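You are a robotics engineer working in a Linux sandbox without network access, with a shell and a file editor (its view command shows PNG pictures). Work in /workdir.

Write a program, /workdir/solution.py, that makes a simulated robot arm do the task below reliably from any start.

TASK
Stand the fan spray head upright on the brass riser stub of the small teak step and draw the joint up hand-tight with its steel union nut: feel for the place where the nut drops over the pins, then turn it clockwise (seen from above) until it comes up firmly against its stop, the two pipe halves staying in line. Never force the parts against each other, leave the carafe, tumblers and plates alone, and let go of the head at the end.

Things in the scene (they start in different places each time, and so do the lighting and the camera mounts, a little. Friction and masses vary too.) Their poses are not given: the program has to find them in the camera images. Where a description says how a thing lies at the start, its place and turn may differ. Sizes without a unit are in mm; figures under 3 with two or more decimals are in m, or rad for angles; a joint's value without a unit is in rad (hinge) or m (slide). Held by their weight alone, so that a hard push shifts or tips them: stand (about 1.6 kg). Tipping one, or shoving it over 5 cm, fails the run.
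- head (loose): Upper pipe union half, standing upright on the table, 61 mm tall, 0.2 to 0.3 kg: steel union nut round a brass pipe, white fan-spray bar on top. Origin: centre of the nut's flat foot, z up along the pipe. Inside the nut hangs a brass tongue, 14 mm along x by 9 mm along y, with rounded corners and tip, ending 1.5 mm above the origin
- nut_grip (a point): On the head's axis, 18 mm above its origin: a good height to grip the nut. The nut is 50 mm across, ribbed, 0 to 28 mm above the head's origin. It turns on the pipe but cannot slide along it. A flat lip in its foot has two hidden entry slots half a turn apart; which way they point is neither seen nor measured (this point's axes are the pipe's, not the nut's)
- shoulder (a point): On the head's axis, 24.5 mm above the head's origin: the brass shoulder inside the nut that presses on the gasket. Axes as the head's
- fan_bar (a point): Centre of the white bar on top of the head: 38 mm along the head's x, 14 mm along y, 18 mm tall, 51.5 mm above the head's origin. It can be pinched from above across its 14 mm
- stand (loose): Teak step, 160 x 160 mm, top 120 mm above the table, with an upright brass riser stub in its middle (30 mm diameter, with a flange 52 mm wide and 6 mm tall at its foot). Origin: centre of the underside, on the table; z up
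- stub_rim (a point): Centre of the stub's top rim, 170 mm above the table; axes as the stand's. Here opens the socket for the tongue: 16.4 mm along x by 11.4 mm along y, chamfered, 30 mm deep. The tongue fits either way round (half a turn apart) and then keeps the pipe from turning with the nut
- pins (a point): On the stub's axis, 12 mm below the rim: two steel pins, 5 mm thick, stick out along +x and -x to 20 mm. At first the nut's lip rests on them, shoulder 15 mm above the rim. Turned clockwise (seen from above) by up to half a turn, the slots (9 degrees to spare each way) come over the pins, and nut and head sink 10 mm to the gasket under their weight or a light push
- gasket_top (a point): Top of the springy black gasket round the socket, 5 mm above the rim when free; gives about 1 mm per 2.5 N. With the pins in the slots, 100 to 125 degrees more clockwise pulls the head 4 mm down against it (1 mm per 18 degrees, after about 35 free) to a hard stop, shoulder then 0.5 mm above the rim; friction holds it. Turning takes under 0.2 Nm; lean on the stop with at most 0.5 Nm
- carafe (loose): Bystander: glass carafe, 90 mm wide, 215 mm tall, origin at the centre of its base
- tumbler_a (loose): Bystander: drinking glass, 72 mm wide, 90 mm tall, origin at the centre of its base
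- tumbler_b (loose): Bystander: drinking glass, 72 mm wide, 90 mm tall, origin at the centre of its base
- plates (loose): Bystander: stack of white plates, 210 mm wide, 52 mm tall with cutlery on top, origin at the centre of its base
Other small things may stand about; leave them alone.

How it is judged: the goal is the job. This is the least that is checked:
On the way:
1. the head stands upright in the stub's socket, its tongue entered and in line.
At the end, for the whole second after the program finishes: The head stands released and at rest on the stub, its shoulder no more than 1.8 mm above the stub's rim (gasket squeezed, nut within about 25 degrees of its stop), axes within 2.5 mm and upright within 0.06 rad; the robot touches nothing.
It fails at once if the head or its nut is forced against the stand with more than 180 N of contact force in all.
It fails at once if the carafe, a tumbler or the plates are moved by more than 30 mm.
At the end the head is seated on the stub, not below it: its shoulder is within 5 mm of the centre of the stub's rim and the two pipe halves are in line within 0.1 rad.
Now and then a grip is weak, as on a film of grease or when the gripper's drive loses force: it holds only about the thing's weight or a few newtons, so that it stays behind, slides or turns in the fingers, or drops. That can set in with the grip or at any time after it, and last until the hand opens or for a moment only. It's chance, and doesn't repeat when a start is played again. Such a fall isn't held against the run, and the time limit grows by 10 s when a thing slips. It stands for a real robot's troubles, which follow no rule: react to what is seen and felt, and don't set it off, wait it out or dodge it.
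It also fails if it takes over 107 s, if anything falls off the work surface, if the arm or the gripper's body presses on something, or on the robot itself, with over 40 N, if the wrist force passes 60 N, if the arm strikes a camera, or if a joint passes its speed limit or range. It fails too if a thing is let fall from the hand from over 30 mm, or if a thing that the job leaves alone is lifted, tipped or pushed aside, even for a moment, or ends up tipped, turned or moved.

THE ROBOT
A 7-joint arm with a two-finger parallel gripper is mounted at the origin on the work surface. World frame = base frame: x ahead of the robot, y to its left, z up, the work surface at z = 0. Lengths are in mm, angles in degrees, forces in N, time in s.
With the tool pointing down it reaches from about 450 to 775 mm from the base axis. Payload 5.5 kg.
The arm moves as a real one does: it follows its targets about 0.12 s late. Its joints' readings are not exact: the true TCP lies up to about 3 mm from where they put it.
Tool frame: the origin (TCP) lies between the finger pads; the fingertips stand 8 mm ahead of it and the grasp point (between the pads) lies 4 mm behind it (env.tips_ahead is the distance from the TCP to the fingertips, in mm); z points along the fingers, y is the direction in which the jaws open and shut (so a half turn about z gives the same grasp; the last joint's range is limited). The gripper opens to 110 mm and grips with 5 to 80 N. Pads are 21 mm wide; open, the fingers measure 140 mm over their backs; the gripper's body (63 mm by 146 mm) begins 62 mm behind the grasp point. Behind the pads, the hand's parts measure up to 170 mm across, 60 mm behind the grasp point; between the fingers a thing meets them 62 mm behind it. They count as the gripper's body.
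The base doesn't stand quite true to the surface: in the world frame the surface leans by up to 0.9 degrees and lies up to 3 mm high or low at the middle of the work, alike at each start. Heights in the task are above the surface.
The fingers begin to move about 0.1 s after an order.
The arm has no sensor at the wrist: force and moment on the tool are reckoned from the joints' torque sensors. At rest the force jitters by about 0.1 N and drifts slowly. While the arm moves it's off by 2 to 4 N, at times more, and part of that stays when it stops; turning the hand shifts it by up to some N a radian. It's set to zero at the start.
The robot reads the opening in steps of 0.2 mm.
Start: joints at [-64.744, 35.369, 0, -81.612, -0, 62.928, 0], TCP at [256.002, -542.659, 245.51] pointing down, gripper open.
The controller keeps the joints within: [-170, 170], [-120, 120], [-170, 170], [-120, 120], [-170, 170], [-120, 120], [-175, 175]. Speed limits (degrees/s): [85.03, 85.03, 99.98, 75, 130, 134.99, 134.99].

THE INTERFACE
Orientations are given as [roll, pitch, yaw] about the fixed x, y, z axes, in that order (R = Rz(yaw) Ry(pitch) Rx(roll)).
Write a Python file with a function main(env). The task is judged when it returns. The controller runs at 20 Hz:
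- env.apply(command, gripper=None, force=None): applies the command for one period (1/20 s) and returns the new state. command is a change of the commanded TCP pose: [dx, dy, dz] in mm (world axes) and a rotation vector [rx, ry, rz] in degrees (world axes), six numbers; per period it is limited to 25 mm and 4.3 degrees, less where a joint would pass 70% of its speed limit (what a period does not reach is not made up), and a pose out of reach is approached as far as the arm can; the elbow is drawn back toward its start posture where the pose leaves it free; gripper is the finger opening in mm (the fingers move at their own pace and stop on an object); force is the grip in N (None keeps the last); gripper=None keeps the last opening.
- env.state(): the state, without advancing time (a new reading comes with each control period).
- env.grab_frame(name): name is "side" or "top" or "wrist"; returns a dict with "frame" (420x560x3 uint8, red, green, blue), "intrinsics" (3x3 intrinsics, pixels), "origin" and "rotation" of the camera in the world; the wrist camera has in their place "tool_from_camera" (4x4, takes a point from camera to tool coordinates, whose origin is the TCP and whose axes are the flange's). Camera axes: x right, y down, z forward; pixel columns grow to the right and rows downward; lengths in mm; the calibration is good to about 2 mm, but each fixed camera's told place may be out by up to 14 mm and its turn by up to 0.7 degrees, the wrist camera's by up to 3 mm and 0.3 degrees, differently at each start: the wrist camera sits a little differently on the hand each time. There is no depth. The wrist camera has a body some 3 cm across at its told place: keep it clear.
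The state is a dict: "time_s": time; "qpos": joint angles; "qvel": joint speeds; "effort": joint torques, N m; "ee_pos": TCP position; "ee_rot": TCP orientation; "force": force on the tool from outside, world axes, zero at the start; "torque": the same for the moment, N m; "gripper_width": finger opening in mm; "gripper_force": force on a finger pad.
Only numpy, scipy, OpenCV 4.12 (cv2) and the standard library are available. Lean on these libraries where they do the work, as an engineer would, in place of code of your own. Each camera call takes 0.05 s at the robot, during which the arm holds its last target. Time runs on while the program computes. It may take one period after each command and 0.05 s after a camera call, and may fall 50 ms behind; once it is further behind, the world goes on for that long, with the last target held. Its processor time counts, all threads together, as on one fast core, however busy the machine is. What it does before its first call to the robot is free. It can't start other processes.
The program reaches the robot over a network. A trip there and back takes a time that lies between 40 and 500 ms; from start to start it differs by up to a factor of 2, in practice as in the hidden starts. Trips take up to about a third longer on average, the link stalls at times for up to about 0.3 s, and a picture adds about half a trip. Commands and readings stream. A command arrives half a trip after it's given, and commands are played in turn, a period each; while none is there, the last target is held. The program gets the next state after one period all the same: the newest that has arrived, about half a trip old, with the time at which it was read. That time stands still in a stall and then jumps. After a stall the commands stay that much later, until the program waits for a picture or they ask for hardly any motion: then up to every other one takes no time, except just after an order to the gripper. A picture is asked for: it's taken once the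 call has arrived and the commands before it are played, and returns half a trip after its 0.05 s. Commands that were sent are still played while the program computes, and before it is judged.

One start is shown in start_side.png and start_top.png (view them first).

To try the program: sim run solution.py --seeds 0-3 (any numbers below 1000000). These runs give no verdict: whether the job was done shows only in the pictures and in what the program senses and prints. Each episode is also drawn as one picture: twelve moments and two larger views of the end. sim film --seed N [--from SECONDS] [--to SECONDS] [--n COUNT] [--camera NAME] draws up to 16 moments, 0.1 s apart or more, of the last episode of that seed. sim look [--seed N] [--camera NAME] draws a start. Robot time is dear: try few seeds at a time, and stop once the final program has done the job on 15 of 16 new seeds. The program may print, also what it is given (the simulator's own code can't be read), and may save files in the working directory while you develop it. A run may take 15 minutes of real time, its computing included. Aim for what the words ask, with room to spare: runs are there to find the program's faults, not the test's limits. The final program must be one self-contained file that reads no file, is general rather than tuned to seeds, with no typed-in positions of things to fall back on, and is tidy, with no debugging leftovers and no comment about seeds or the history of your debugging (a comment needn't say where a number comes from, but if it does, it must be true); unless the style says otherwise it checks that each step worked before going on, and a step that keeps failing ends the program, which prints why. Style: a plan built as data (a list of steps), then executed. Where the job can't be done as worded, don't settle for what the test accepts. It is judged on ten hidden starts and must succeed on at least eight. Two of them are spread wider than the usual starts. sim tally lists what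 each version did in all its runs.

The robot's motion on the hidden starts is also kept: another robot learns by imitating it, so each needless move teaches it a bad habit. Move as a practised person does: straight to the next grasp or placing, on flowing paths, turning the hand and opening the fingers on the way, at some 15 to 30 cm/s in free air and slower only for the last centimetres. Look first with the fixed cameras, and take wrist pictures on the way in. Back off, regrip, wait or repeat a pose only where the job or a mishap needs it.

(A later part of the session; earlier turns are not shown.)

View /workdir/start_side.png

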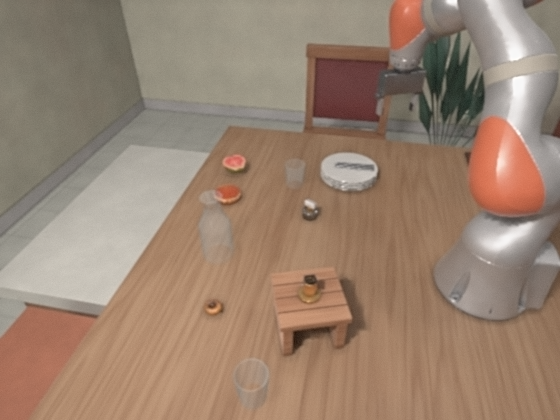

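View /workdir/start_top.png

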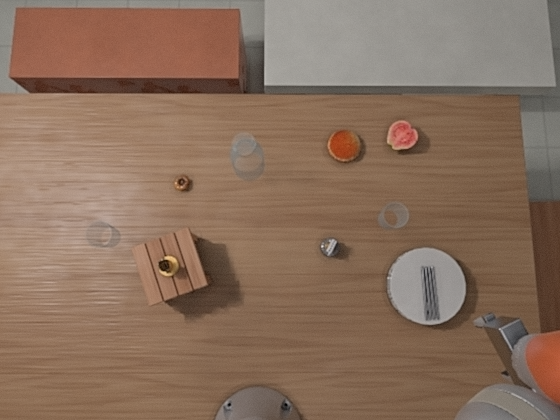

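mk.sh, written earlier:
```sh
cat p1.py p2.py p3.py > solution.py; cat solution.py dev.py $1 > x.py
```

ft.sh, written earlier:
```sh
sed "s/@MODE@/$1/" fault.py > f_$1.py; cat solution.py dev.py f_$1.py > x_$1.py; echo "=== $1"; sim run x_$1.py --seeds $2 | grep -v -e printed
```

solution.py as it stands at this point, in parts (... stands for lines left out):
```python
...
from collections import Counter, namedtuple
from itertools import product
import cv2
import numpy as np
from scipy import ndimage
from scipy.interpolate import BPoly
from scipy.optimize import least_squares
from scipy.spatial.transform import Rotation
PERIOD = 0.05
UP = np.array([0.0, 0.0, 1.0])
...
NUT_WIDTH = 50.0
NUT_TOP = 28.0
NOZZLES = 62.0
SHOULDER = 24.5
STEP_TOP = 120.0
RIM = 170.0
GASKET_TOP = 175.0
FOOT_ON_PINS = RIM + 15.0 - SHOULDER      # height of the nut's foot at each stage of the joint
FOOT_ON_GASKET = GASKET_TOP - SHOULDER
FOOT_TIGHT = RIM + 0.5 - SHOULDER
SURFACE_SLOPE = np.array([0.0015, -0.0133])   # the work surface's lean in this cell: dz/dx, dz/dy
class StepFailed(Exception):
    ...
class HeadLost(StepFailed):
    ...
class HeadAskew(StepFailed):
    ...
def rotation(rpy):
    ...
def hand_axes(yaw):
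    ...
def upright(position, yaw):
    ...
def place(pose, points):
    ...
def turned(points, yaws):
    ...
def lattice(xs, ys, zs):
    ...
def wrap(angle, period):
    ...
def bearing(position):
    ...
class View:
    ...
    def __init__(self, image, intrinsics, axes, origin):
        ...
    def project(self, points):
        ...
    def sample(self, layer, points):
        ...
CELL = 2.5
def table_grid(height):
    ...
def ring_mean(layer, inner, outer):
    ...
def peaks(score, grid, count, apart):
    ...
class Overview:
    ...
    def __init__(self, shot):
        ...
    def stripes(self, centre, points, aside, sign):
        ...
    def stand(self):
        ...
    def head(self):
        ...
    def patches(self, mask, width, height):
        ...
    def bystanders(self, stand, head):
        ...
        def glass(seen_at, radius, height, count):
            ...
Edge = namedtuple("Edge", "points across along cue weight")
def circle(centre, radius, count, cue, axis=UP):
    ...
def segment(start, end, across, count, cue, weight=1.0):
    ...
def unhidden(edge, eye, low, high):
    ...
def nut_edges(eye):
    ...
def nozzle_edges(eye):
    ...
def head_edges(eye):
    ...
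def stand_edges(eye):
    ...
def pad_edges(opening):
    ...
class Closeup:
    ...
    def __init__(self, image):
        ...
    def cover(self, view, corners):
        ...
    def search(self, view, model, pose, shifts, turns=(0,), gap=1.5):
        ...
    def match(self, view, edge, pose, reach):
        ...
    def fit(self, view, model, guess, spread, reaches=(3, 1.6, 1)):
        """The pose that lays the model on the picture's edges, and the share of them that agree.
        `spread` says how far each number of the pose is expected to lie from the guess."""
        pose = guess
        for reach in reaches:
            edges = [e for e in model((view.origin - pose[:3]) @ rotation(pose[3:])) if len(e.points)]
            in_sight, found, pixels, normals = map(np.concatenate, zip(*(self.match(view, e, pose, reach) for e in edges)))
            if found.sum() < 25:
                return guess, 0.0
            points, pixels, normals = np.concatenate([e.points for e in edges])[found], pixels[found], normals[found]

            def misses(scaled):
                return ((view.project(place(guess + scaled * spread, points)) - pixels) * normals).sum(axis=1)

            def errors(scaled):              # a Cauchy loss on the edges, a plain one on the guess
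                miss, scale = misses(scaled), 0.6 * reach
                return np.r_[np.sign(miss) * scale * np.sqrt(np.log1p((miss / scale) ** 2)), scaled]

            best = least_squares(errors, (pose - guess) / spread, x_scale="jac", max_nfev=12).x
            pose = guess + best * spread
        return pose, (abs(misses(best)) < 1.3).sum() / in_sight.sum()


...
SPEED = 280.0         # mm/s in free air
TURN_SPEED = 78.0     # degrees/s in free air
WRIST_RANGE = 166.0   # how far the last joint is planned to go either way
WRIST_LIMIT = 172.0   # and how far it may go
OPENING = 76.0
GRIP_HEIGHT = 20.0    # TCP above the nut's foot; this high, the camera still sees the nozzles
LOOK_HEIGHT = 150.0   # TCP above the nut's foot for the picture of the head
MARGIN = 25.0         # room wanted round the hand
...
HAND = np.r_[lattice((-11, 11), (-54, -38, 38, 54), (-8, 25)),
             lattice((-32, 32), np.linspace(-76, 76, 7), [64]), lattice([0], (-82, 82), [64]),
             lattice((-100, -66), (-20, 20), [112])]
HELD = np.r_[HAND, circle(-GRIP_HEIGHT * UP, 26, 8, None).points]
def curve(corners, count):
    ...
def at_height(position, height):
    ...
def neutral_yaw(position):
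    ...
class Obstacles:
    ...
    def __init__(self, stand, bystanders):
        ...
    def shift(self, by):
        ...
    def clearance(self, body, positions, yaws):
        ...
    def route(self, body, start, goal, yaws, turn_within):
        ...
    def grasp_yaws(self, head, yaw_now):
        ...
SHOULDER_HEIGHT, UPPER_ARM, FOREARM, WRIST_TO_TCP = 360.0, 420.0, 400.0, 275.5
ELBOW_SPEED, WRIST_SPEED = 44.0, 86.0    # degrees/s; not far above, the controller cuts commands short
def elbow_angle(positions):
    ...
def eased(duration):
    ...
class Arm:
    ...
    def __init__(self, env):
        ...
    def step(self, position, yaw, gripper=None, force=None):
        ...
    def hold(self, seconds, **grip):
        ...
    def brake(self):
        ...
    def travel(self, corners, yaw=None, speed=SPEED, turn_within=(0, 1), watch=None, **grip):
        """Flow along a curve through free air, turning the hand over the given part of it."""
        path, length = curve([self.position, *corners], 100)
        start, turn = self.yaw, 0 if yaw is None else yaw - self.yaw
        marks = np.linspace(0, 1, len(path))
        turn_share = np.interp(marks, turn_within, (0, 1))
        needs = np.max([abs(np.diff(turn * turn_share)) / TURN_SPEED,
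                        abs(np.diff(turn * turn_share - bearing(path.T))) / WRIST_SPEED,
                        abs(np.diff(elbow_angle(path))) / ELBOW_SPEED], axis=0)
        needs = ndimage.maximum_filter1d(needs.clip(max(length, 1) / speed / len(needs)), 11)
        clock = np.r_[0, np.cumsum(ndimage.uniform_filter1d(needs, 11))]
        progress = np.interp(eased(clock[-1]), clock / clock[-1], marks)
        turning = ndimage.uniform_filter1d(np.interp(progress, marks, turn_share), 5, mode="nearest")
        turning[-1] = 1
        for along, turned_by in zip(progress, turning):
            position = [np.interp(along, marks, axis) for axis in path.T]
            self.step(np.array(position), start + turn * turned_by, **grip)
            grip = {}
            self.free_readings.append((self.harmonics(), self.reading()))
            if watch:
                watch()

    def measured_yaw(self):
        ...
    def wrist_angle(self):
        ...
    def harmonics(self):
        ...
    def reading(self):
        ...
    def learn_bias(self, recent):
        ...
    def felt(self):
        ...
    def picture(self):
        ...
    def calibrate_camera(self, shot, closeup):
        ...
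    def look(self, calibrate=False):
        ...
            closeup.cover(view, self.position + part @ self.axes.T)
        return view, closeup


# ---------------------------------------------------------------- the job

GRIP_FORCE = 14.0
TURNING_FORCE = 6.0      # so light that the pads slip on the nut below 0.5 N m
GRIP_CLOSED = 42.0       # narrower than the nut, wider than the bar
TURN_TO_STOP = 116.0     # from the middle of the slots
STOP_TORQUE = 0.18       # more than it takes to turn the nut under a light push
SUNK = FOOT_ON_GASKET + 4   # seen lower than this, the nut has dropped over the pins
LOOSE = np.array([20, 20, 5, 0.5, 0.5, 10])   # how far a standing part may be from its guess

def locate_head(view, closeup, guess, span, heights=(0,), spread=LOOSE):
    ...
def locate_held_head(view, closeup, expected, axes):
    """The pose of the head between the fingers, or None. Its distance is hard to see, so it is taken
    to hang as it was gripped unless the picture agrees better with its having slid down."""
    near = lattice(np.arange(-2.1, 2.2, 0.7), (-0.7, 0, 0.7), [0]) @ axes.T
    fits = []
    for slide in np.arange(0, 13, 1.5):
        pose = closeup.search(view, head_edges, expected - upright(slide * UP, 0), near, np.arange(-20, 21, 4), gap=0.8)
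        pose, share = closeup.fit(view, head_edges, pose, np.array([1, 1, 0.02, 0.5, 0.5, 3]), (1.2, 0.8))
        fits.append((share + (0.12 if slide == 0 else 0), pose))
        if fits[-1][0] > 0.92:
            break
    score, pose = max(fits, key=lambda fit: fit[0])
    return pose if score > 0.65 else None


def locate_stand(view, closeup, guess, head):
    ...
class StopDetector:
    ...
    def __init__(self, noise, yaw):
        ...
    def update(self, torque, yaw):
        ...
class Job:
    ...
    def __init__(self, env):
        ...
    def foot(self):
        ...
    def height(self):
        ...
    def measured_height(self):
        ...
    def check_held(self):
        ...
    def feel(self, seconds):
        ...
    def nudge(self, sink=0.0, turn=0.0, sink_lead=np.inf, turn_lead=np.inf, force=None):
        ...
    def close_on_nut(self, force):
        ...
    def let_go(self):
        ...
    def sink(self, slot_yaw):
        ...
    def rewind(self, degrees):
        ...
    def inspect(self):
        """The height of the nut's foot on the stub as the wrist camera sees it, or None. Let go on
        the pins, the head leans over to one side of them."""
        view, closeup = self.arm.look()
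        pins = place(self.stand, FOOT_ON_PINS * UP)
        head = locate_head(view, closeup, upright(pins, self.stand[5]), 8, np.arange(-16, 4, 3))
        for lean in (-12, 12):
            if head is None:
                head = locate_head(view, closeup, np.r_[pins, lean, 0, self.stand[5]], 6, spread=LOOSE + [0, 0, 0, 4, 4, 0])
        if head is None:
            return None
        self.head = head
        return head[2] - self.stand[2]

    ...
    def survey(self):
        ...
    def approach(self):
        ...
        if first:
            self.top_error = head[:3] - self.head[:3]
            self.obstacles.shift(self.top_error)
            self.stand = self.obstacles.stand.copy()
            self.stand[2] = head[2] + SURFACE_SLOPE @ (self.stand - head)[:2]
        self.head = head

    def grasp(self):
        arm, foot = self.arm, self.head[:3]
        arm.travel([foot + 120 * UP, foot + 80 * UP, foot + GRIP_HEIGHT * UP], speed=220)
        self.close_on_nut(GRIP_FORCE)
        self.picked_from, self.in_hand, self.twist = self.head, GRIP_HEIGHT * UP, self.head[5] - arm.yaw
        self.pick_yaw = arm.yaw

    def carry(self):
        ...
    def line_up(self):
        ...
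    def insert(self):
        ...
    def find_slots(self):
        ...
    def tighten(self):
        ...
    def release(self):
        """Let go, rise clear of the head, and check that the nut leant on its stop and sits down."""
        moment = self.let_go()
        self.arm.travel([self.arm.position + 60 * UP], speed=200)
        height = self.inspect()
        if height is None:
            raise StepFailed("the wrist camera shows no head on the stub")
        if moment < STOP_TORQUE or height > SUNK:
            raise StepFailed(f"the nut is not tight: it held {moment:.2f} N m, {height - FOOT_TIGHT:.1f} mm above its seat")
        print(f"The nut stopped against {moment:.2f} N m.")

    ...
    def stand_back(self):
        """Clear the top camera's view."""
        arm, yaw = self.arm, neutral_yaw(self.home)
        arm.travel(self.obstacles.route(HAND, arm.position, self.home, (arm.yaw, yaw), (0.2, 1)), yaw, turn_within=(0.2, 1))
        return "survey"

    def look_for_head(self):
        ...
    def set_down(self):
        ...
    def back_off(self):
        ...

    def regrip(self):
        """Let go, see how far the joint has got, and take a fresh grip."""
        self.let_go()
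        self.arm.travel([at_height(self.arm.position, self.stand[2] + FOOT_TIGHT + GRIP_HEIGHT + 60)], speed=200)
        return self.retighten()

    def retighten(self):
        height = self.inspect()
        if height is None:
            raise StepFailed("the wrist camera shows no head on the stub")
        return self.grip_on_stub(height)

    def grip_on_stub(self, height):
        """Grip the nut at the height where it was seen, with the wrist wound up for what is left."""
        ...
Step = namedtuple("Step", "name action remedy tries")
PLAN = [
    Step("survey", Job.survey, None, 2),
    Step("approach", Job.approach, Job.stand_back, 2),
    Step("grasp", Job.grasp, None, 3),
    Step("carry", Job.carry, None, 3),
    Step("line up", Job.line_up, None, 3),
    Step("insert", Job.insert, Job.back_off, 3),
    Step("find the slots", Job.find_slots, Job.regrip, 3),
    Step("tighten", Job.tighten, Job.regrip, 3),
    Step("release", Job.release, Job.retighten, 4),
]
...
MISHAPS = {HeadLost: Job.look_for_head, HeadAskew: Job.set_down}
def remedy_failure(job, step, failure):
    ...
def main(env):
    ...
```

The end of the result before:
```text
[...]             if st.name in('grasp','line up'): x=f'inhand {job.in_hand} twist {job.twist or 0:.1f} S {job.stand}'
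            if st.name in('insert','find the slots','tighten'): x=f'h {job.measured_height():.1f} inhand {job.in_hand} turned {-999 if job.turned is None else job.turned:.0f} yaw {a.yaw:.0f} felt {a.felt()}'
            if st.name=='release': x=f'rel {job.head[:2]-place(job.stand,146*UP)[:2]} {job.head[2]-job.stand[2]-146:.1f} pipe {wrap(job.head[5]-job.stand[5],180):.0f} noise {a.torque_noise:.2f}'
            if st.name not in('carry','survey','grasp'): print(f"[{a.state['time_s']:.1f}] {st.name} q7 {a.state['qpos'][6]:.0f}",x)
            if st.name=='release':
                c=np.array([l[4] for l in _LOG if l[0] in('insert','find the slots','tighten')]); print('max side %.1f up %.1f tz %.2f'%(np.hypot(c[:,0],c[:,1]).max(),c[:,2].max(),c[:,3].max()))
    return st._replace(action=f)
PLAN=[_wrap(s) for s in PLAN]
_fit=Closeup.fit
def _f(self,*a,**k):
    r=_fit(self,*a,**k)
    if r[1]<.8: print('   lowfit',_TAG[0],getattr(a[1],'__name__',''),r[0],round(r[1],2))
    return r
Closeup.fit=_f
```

```bash
cd /workdir && python3 - <<'E'
def sub(f,a,b):
    s=open(f).read(); assert s.count(a)==1,(f,a); open(f,'w').write(s.replace(a,b))
sub('p1.py','''            in_sight, found, pixels, normals = map(np.concatenate, zip(*(self.match(view, e, pose, reach) for e in edges)))
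''','''            matches = [self.match(view, edge, pose, reach) for edge in edges]
            in_sight, found, pixels, normals = map(np.concatenate, zip(*matches))
''')
sub('p3.py','''                head = locate_head(view, closeup, np.r_[pins, lean, 0, self.stand[5]], 6, spread=LOOSE + [0, 0, 0, 4, 4, 0])
''','''                leaning = np.r_[pins, lean, 0, self.stand[5]]
                head = locate_head(view, closeup, leaning, 6, spread=LOOSE + [0, 0, 0, 4, 4, 0])
''')
sub('p3.py','''f"the nut is not tight: it held {moment:.2f} N m, {height - FOOT_TIGHT:.1f} mm above its seat")''','''f"the nut is not tight: it held {moment:.2f} N m, {height - FOOT_TIGHT:.1f} mm high")''')
sub('p3.py','''        arm, yaw = self.arm, neutral_yaw(self.home)
        arm.travel(self.obstacles.route(HAND, arm.position, self.home, (arm.yaw, yaw), (0.2, 1)), yaw, turn_within=(0.2, 1))
''','''        arm, yaw, turn_within = self.arm, neutral_yaw(self.home), (0.2, 1)
        arm.travel(self.obstacles.route(HAND, arm.position, self.home, (arm.yaw, yaw), turn_within),
                   yaw, turn_within=turn_within)
''')
sub('p3.py','''    def grasp(self):
''','''    def grasp(self):
        """Come straight down and grip the nut."""
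''')
sub('p3.py','''    def retighten(self):
''','''    def retighten(self):
        """From above the stub, see how far the joint has got and go on from there."""
''')
sub('p3.py','''TURNING_FORCE = 6.0      # so light that the pads slip on the nut below 0.5 N m''','''TURNING_FORCE = 6.0      # a light grip limits the moment: at the stop the pads slide round the nut''')
sub('p3.py','''        if fits[-1][0] > 0.92:''','''        if slide == 0 and share > 0.8:''')
sub('p2.py','''        """Flow along a curve through free air, turning the hand over the given part of it."""''','''        """Flow along a curve through free air, turning the hand over the given part of it. Each
        stretch takes as long as its slowest part needs: the path, the turn, the wrist or the elbow."""''')
E
sh mk.sh; awk 'length>120' solution.py; python3 -m pyflakes solution.py 2>&1 | head; python3 - <<'E'
import re
s=open('/workdir/solution.py').read()
for n in set(re.findall(r'\b[A-Za-z_][A-Za-z_0-9]+\b',s)):
    if len(re.findall(r'\b'+n+r'\b',s))==1 and re.search(r'(def |class |^|self\.)'+n+r'\b\s*(=|\()',s,re.M): print(n)
E
cat fault.py; sh ft.sh slid 54
```

```text
main
_MODE='@MODE@'; _F=dict(on=False,done=False,n=0)
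_ap=_Env.apply
def _apply(s,c,gripper=None,force=None):
    tag=_TAG[0]
    trig={'stay':('carry',1),'drop':('carry',14),'seek':('find the slots',8),'tight':('tighten',25),'lineup':('insert',14)}.get(_MODE)
    if trig and not _F['done'] and tag==trig[0]:
        _F['n']+=1
        if _F['n']==trig[1]: _F.update(on=True,done=True,n=0); gripper=52.0; print('   FAULT',_MODE)
    elif _F['on']:
        _F['n']+=1
        if gripper is not None: _F['on']=False
        elif _MODE in('stay','drop') and _F['n']==8: gripper=42
    return _ap(s,c,gripper=gripper,force=force)
_Env.apply=_apply
if _MODE.startswith('off'):
    _ls=locate_stand
    def locate_stand(*a):
        p=_ls(*a)
        if not _F['done']: p[:2]+=float(_MODE[3:])*np.array([.7,.7]); _F['done']=True
        return p
if _MODE=='askew':
    _lh=locate_held_head
    def locate_held_head(*a):
        if not _F['done']: _F['done']=True; return None
        return _lh(*a)
if _MODE=='slid':
    _g=PLAN[2].action
    def _gg(job):
        job.head=job.head+[0,0,6,0,0,0]; _g(job)
    PLAN[2]=PLAN[2]._replace(action=_gg)
if _MODE=='inslot':
    _t=PLAN[7].action
    def _tt(job):
        if not _F['done']:
            _F['done']=True; a=job.arm; p=a.position.copy(); a.travel([p+30*UP],speed=40); a.hold(.3); PLAN[5].action(job); PLAN[6].action(job)
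        _t(job)
    PLAN[7]=PLAN[7]._replace(action=_tt)
if _MODE=='ccw':
    def _gy(self,head,yaw_now):
        i=neutral_yaw(self.stand)-30; return i-wrap(self.stand[5]-head[5],180),i
    Obstacles.grasp_yaws=_gy
=== slid
seed 54: ran (20.0 s, 0.56 s of it while the program computed)
  peaks (forces smoothed over 0.04 s; joint_speed as a share of its limit): {'wrist_N': 13.28, 'joint_speed': 0.63}
    [3.4] approach q7 -36 H [423.11  51.33  -3.55   0.19  -0.2  -50.37] cam [-0.39 -1.2  -1.58] yaws 235 289 room [96.5]
       lowfit line up head_edges [ 466.38 -200.69  212.65   -0.14   -0.03   -4.79] 0.66
       lowfit line up head_edges [ 466.76 -201.32  211.15   -0.04   -0.09   -3.01] 0.67
       lowfit line up head_edges [ 467.28 -202.25  209.65   -0.72   -0.43    2.43] 0.76
       lowfit line up head_edges [ 468.29 -204.38  203.65    0.45   -0.24    8.89] 0.75
       lowfit line up head_edges [ 468.5  -205.23  202.15    0.01   -0.14   18.55] 0.62
       lowfit line up head_edges [ 468.65 -205.63  200.65    0.15   -0.28   21.59] 0.49
    [8.2] line up q7 -129 inhand [ 0.96 -0.17 26.  ] twist -285.8 S [ 423.65 -202.79   -0.23    0.07    0.05    4.02]
    [10.1] insert q7 -131 h 160.3 inhand [ 0.96 -0.17 26.  ] turned -999 yaw 290 felt [-1.15 -1.45  6.59  0.16]
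    [13.2] find the slots q7 -60 h 150.6 inhand [ 0.95 -0.18 26.17] turned -0 yaw 211 felt [-1.01 -0.75  1.8   0.2 ]
    [17.2] tighten q7 60 h 146.2 inhand [ 0.85 -0.08 26.17] turned 128 yaw 82 felt [0.47 1.76 2.35 0.34]
    The nut stopped against 0.36 N m.
    [18.6] release q7 66 rel [0.   0.36] 0.1 pipe -20 noise 0.14
    max side 3.7 up 16.4 tz 0.54
    Done: the head stands tight on the stub.
    saved r40
seed 54 drawn, picture: /workdir/pics/film_45_54.png
1 run
```

```bash
cd /workdir && sim run solution.py --seeds 200-203
```

```text
seed 200: ran (19.86 s, 0.27 s of it while the program computed)
  peaks (forces smoothed over 0.04 s; joint_speed as a share of its limit): {'wrist_N': 9.55, 'joint_speed': 0.44}
  printed:
    The nut stopped against 0.28 N m.
    Done: the head stands tight on the stub.
seed 201: ran (19.91 s, 0.16 s of it while the program computed)
  peaks (forces smoothed over 0.04 s; joint_speed as a share of its limit): {'wrist_N': 11.18, 'joint_speed': 0.41}
  printed:
    The nut stopped against 0.37 N m.
    Done: the head stands tight on the stub.
seed 202: ran (20.12 s, 0.33 s of it while the program computed)
  peaks (forces smoothed over 0.04 s; joint_speed as a share of its limit): {'wrist_N': 9.8, 'joint_speed': 0.46}
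  printed:
    The nut stopped against 0.30 N m.
    Done: the head stands tight on the stub.
seed 203: ran (20.87 s, 0.51 s of it while the program computed)
  peaks (forces smoothed over 0.04 s; joint_speed as a share of its limit): {'wrist_N': 12.51, 'joint_speed': 0.42}
  printed:
    The nut stopped against 0.38 N m.
    Done: the head stands tight on the stub.
seed 200 drawn, picture: /workdir/pics/film_49_200.png
seed 201 drawn, picture: /workdir/pics/film_49_201.png
seed 202 drawn, picture: /workdir/pics/film_49_202.png
seed 203 drawn, picture: /workdir/pics/film_49_203.png
4 run
```

View /workdir/pics/film_49_200.png

View /workdir/pics/film_49_203.png

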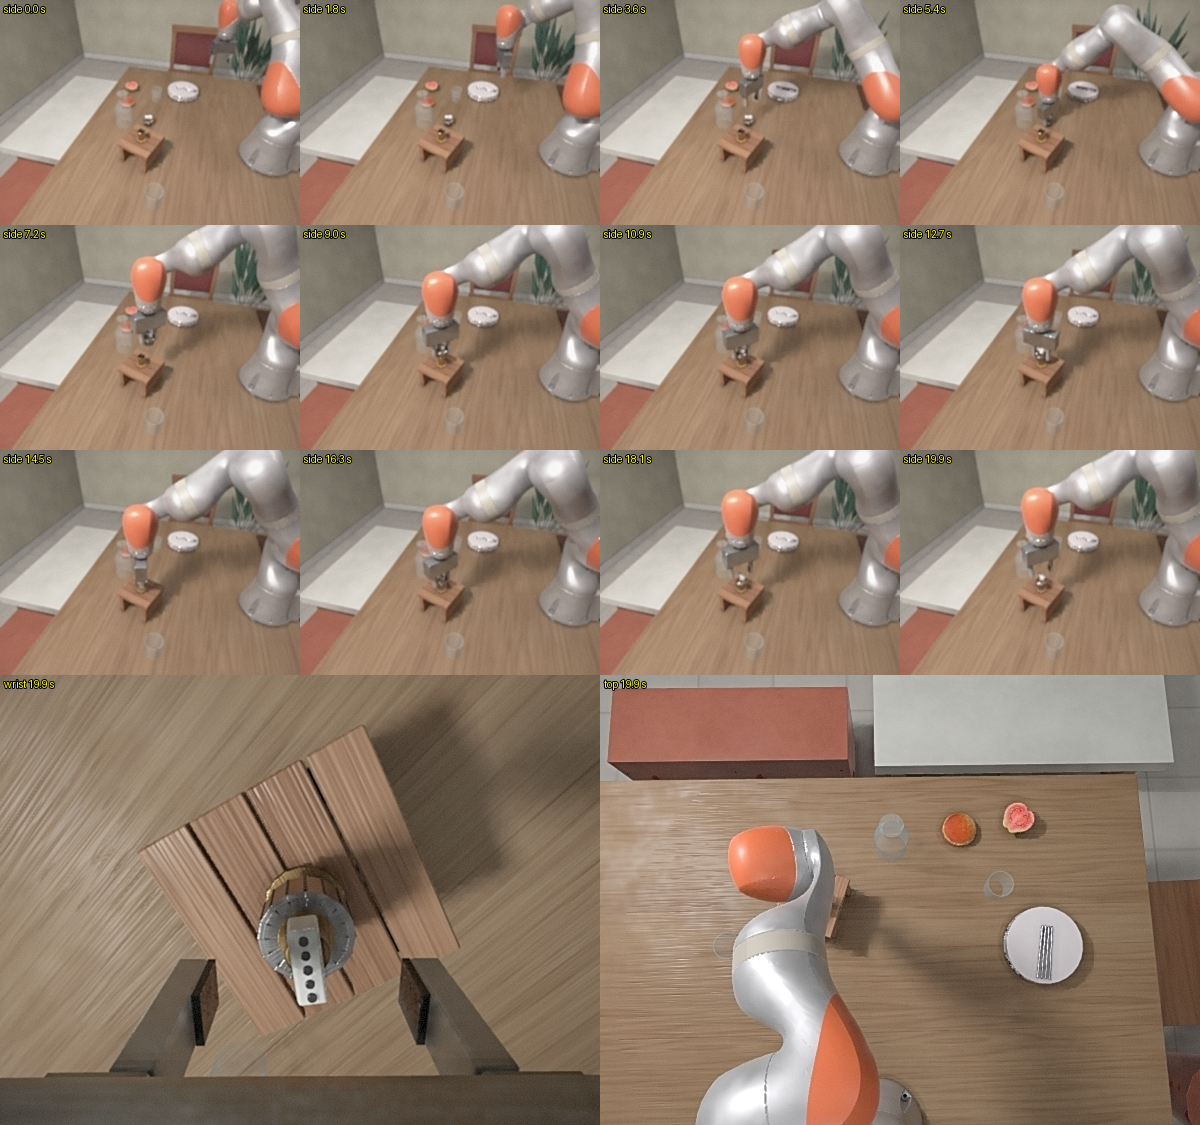

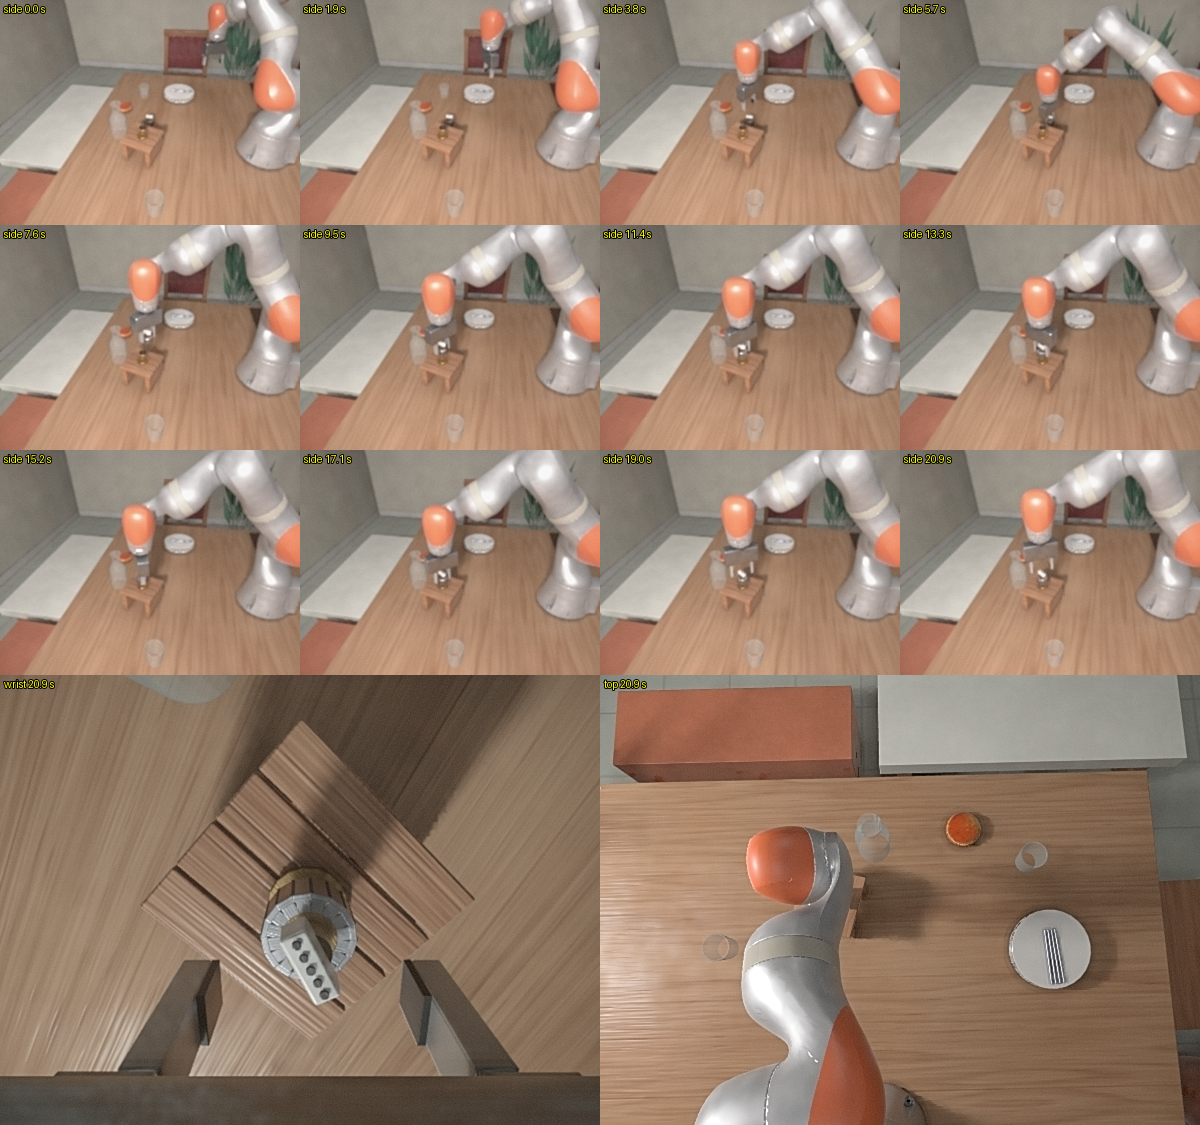

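```bash
cd /workdir && sim run solution.py --seeds 204-207
```

```text
seed 204: ran (20.21 s, 0.17 s of it while the program computed)
  peaks (forces smoothed over 0.04 s; joint_speed as a share of its limit): {'wrist_N': 10.09, 'joint_speed': 0.44}
  printed:
    The nut stopped against 0.29 N m.
    Done: the head stands tight on the stub.
seed 205: ran (20.02 s, 0.27 s of it while the program computed)
  peaks (forces smoothed over 0.04 s; joint_speed as a share of its limit): {'wrist_N': 10.89, 'joint_speed': 0.41}
  printed:
    The nut stopped against 0.34 N m.
    Done: the head stands tight on the stub.
seed 206: ran (21.82 s, 0.32 s of it while the program computed)
  peaks (forces smoothed over 0.04 s; joint_speed as a share of its limit): {'wrist_N': 15.4, 'joint_speed': 0.47}
  printed:
    The nut stopped against 0.39 N m.
    Done: the head stands tight on the stub.
seed 207: ran (21.62 s, 0.27 s of it while the program computed)
  peaks (forces smoothed over 0.04 s; joint_speed as a share of its limit): {'wrist_N': 9.19, 'joint_speed': 0.4}
  printed:
    The nut stopped against 0.32 N m.
    Done: the head stands tight on the stub.
seed 204 drawn, picture: /workdir/pics/film_53_204.png
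seed 205 drawn, picture: /workdir/pics/film_53_205.png
seed 206 drawn, picture: /workdir/pics/film_53_206.png
seed 207 drawn, picture: /workdir/pics/film_53_207.png
4 run
```

```bash
cd /workdir && sim run solution.py --seeds 208-211
```

```text
seed 208: ran (19.3 s, 0.34 s of it while the program computed)
  peaks (forces smoothed over 0.04 s; joint_speed as a share of its limit): {'wrist_N': 9.78, 'joint_speed': 0.47}
  printed:
    The nut stopped against 0.26 N m.
    Done: the head stands tight on the stub.
seed 209: ran (20.61 s, 0.23 s of it while the program computed)
  peaks (forces smoothed over 0.04 s; joint_speed as a share of its limit): {'wrist_N': 12.71, 'joint_speed': 0.61}
  printed:
    The nut stopped against 0.30 N m.
    Done: the head stands tight on the stub.
seed 210: ran (20.48 s, 0.27 s of it while the program computed)
  peaks (forces smoothed over 0.04 s; joint_speed as a share of its limit): {'wrist_N': 13.43, 'joint_speed': 0.38}
  printed:
    The nut stopped against 0.36 N m.
    Done: the head stands tight on the stub.
seed 211: ran (20.86 s, 0.16 s of it while the program computed)
  peaks (forces smoothed over 0.04 s; joint_speed as a share of its limit): {'wrist_N': 8.85, 'joint_speed': 0.38}
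  printed:
    The nut stopped against 0.22 N m.
    Done: the head stands tight on the stub.
seed 208 drawn, picture: /workdir/pics/film_57_208.png
seed 209 drawn, picture: /workdir/pics/film_57_209.png
seed 210 drawn, picture: /workdir/pics/film_57_210.png
seed 211 drawn, picture: /workdir/pics/film_57_211.png
4 run
```

```bash
cd /workdir && sim run solution.py --seeds 212-215
```

```text
seed 212: ran (20.01 s, 0.33 s of it while the program computed)
  peaks (forces smoothed over 0.04 s; joint_speed as a share of its limit): {'wrist_N': 11.56, 'joint_speed': 0.38}
  printed:
    The nut stopped against 0.30 N m.
    Done: the head stands tight on the stub.
seed 213: ran (21.12 s, 0.16 s of it while the program computed)
  peaks (forces smoothed over 0.04 s; joint_speed as a share of its limit): {'wrist_N': 10.66, 'joint_speed': 0.39}
  printed:
    The nut stopped against 0.28 N m.
    Done: the head stands tight on the stub.
seed 214: ran (19.33 s, 0.23 s of it while the program computed)
  peaks (forces smoothed over 0.04 s; joint_speed as a share of its limit): {'wrist_N': 11.97, 'joint_speed': 0.42}
  printed:
    The nut stopped against 0.28 N m.
    Done: the head stands tight on the stub.
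seed 215: ran (19.43 s, 0.19 s of it while the program computed)
  peaks (forces smoothed over 0.04 s; joint_speed as a share of its limit): {'wrist_N': 13.67, 'joint_speed': 0.37}
  printed:
    The nut stopped against 0.30 N m.
    Done: the head stands tight on the stub.
seed 212 drawn, picture: /workdir/pics/film_61_212.png
seed 213 drawn, picture: /workdir/pics/film_61_213.png
seed 214 drawn, picture: /workdir/pics/film_61_214.png
seed 215 drawn, picture: /workdir/pics/film_61_215.png
4 run
```

```bash
cd /workdir && sim tally | tail -40; python3 - <<'E'
import cv2,glob,numpy as np
t=[]
for s in range(200,216):
    im=cv2.imread(glob.glob(f'pics/film_*_{s}.png')[0])[675:,:600]
    im=cv2.resize(im,(400,300)); cv2.putText(im,str(s),(340,20),0,.7,(0,255,255),2); t.append(im)
cv2.imwrite('ends.png',np.vstack([np.hstack(t[i:i+4]) for i in range(0,16,4)]))
E
```

View /workdir/ends.png

```text
versions 1-11: 31 runs
version 12, x_tight.py: 1 runs, on seeds 50; peak wrist force 10 N, highest fall 0 mm, largest shift of a thing to be left alone 0 mm
version 13, x_off2.5.py: 1 runs, on seeds 51; peak wrist force 9 N, highest fall 0 mm, largest shift of a thing to be left alone 0 mm
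version 14, x_askew.py: 1 runs, on seeds 52; peak wrist force 29 N, highest fall 0 mm, largest shift of a thing to be left alone 0 mm
version 15, x_drop.py: 1 runs, on seeds 53; peak wrist force 11 N, highest fall 86 mm, largest shift of a thing to be left alone 0 mm
version 16, x.py: 4 runs, on seeds 106,130,140,151; peak wrist force 16 N, highest fall 0 mm, largest shift of a thing to be left alone 0 mm
version 17, x_slid.py: 1 runs, on seeds 54; peak wrist force 31 N, highest fall 0 mm, largest shift of a thing to be left alone 0 mm
version 18, x_off5.5.py: 1 runs, on seeds 55; peak wrist force 15 N, highest fall 0 mm, largest shift of a thing to be left alone 0 mm
version 19, x_inslot.py: 1 runs, on seeds 56; peak wrist force 11 N, highest fall 0 mm, largest shift of a thing to be left alone 0 mm
version 20, x_ccw.py: 1 runs, on seeds 41; peak wrist force 12 N, highest fall 0 mm, largest shift of a thing to be left alone 0 mm
version 21, x.py: 1 runs, on seeds 106; peak wrist force 9 N, highest fall 0 mm, largest shift of a thing to be left alone 0 mm
version 22, x_slid.py: 1 runs, on seeds 54; peak wrist force 13 N, highest fall 0 mm, largest shift of a thing to be left alone 0 mm
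version 23, solution.py as it stands: 16 runs, on seeds 200-215; peak wrist force 15 N, highest fall 0 mm, largest shift of a thing to be left alone 0 mm
```

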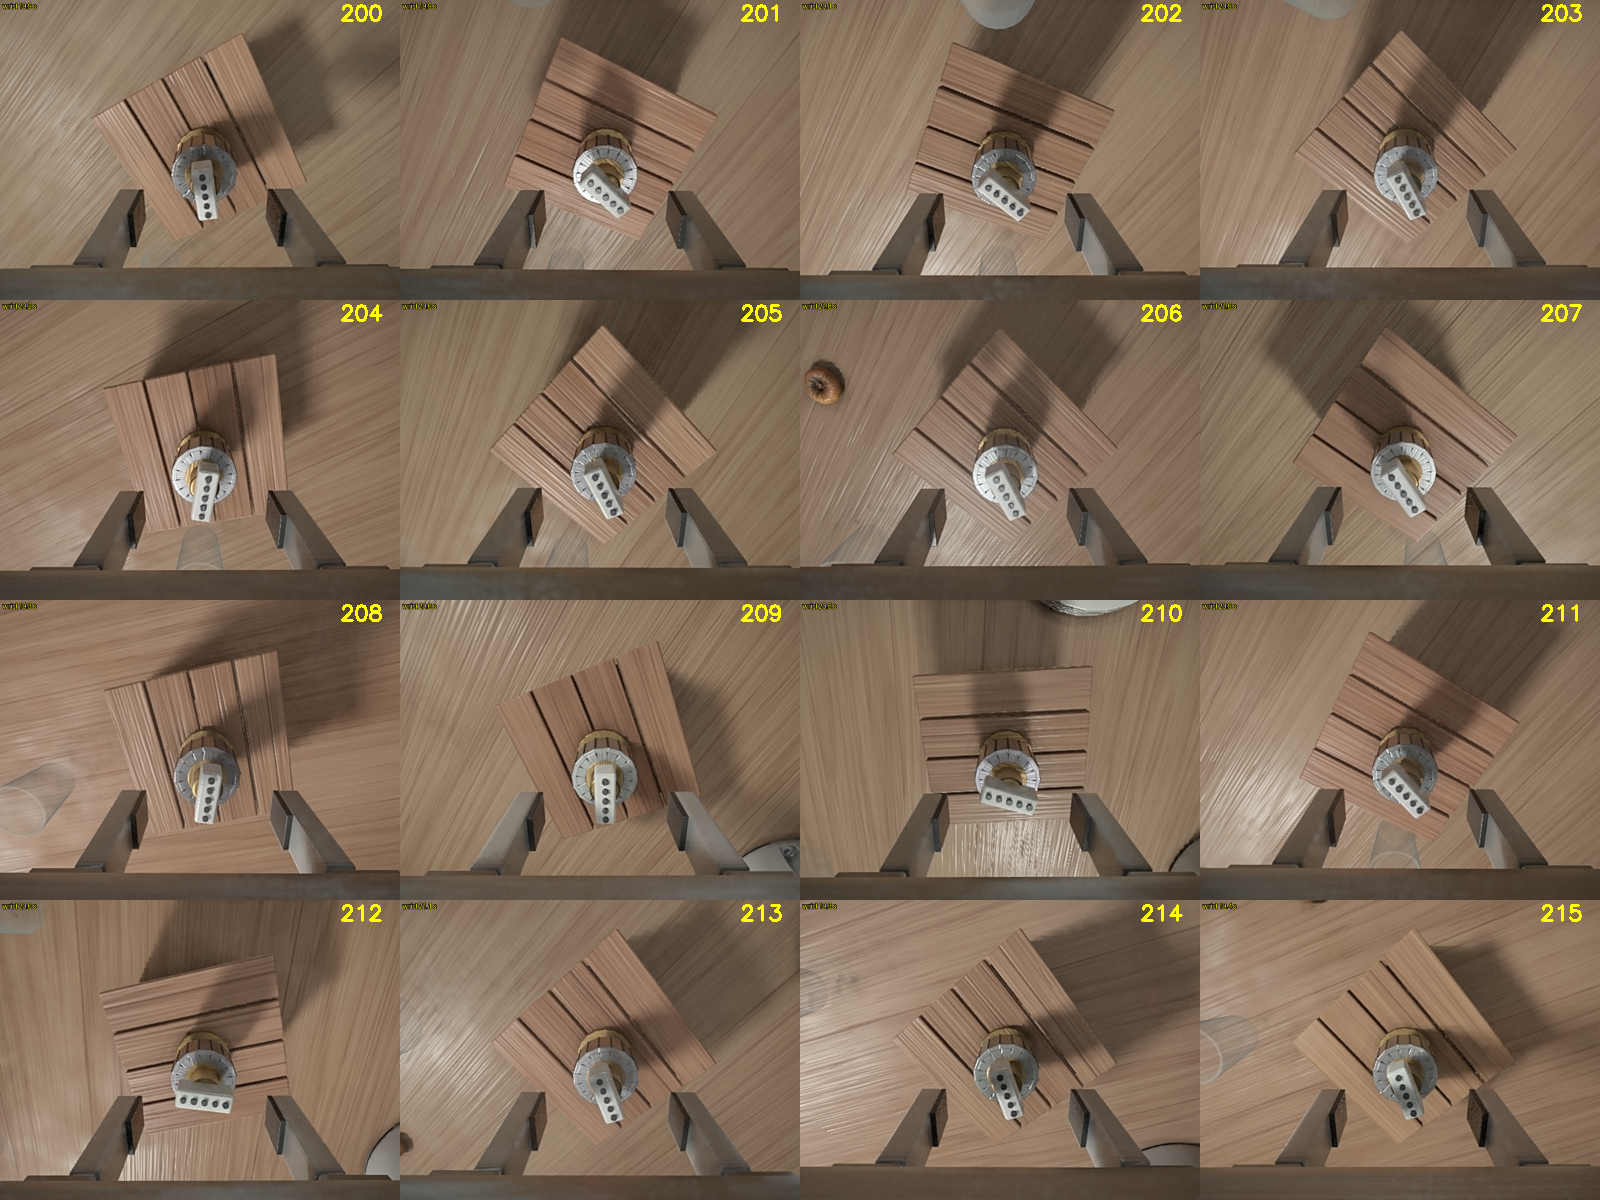

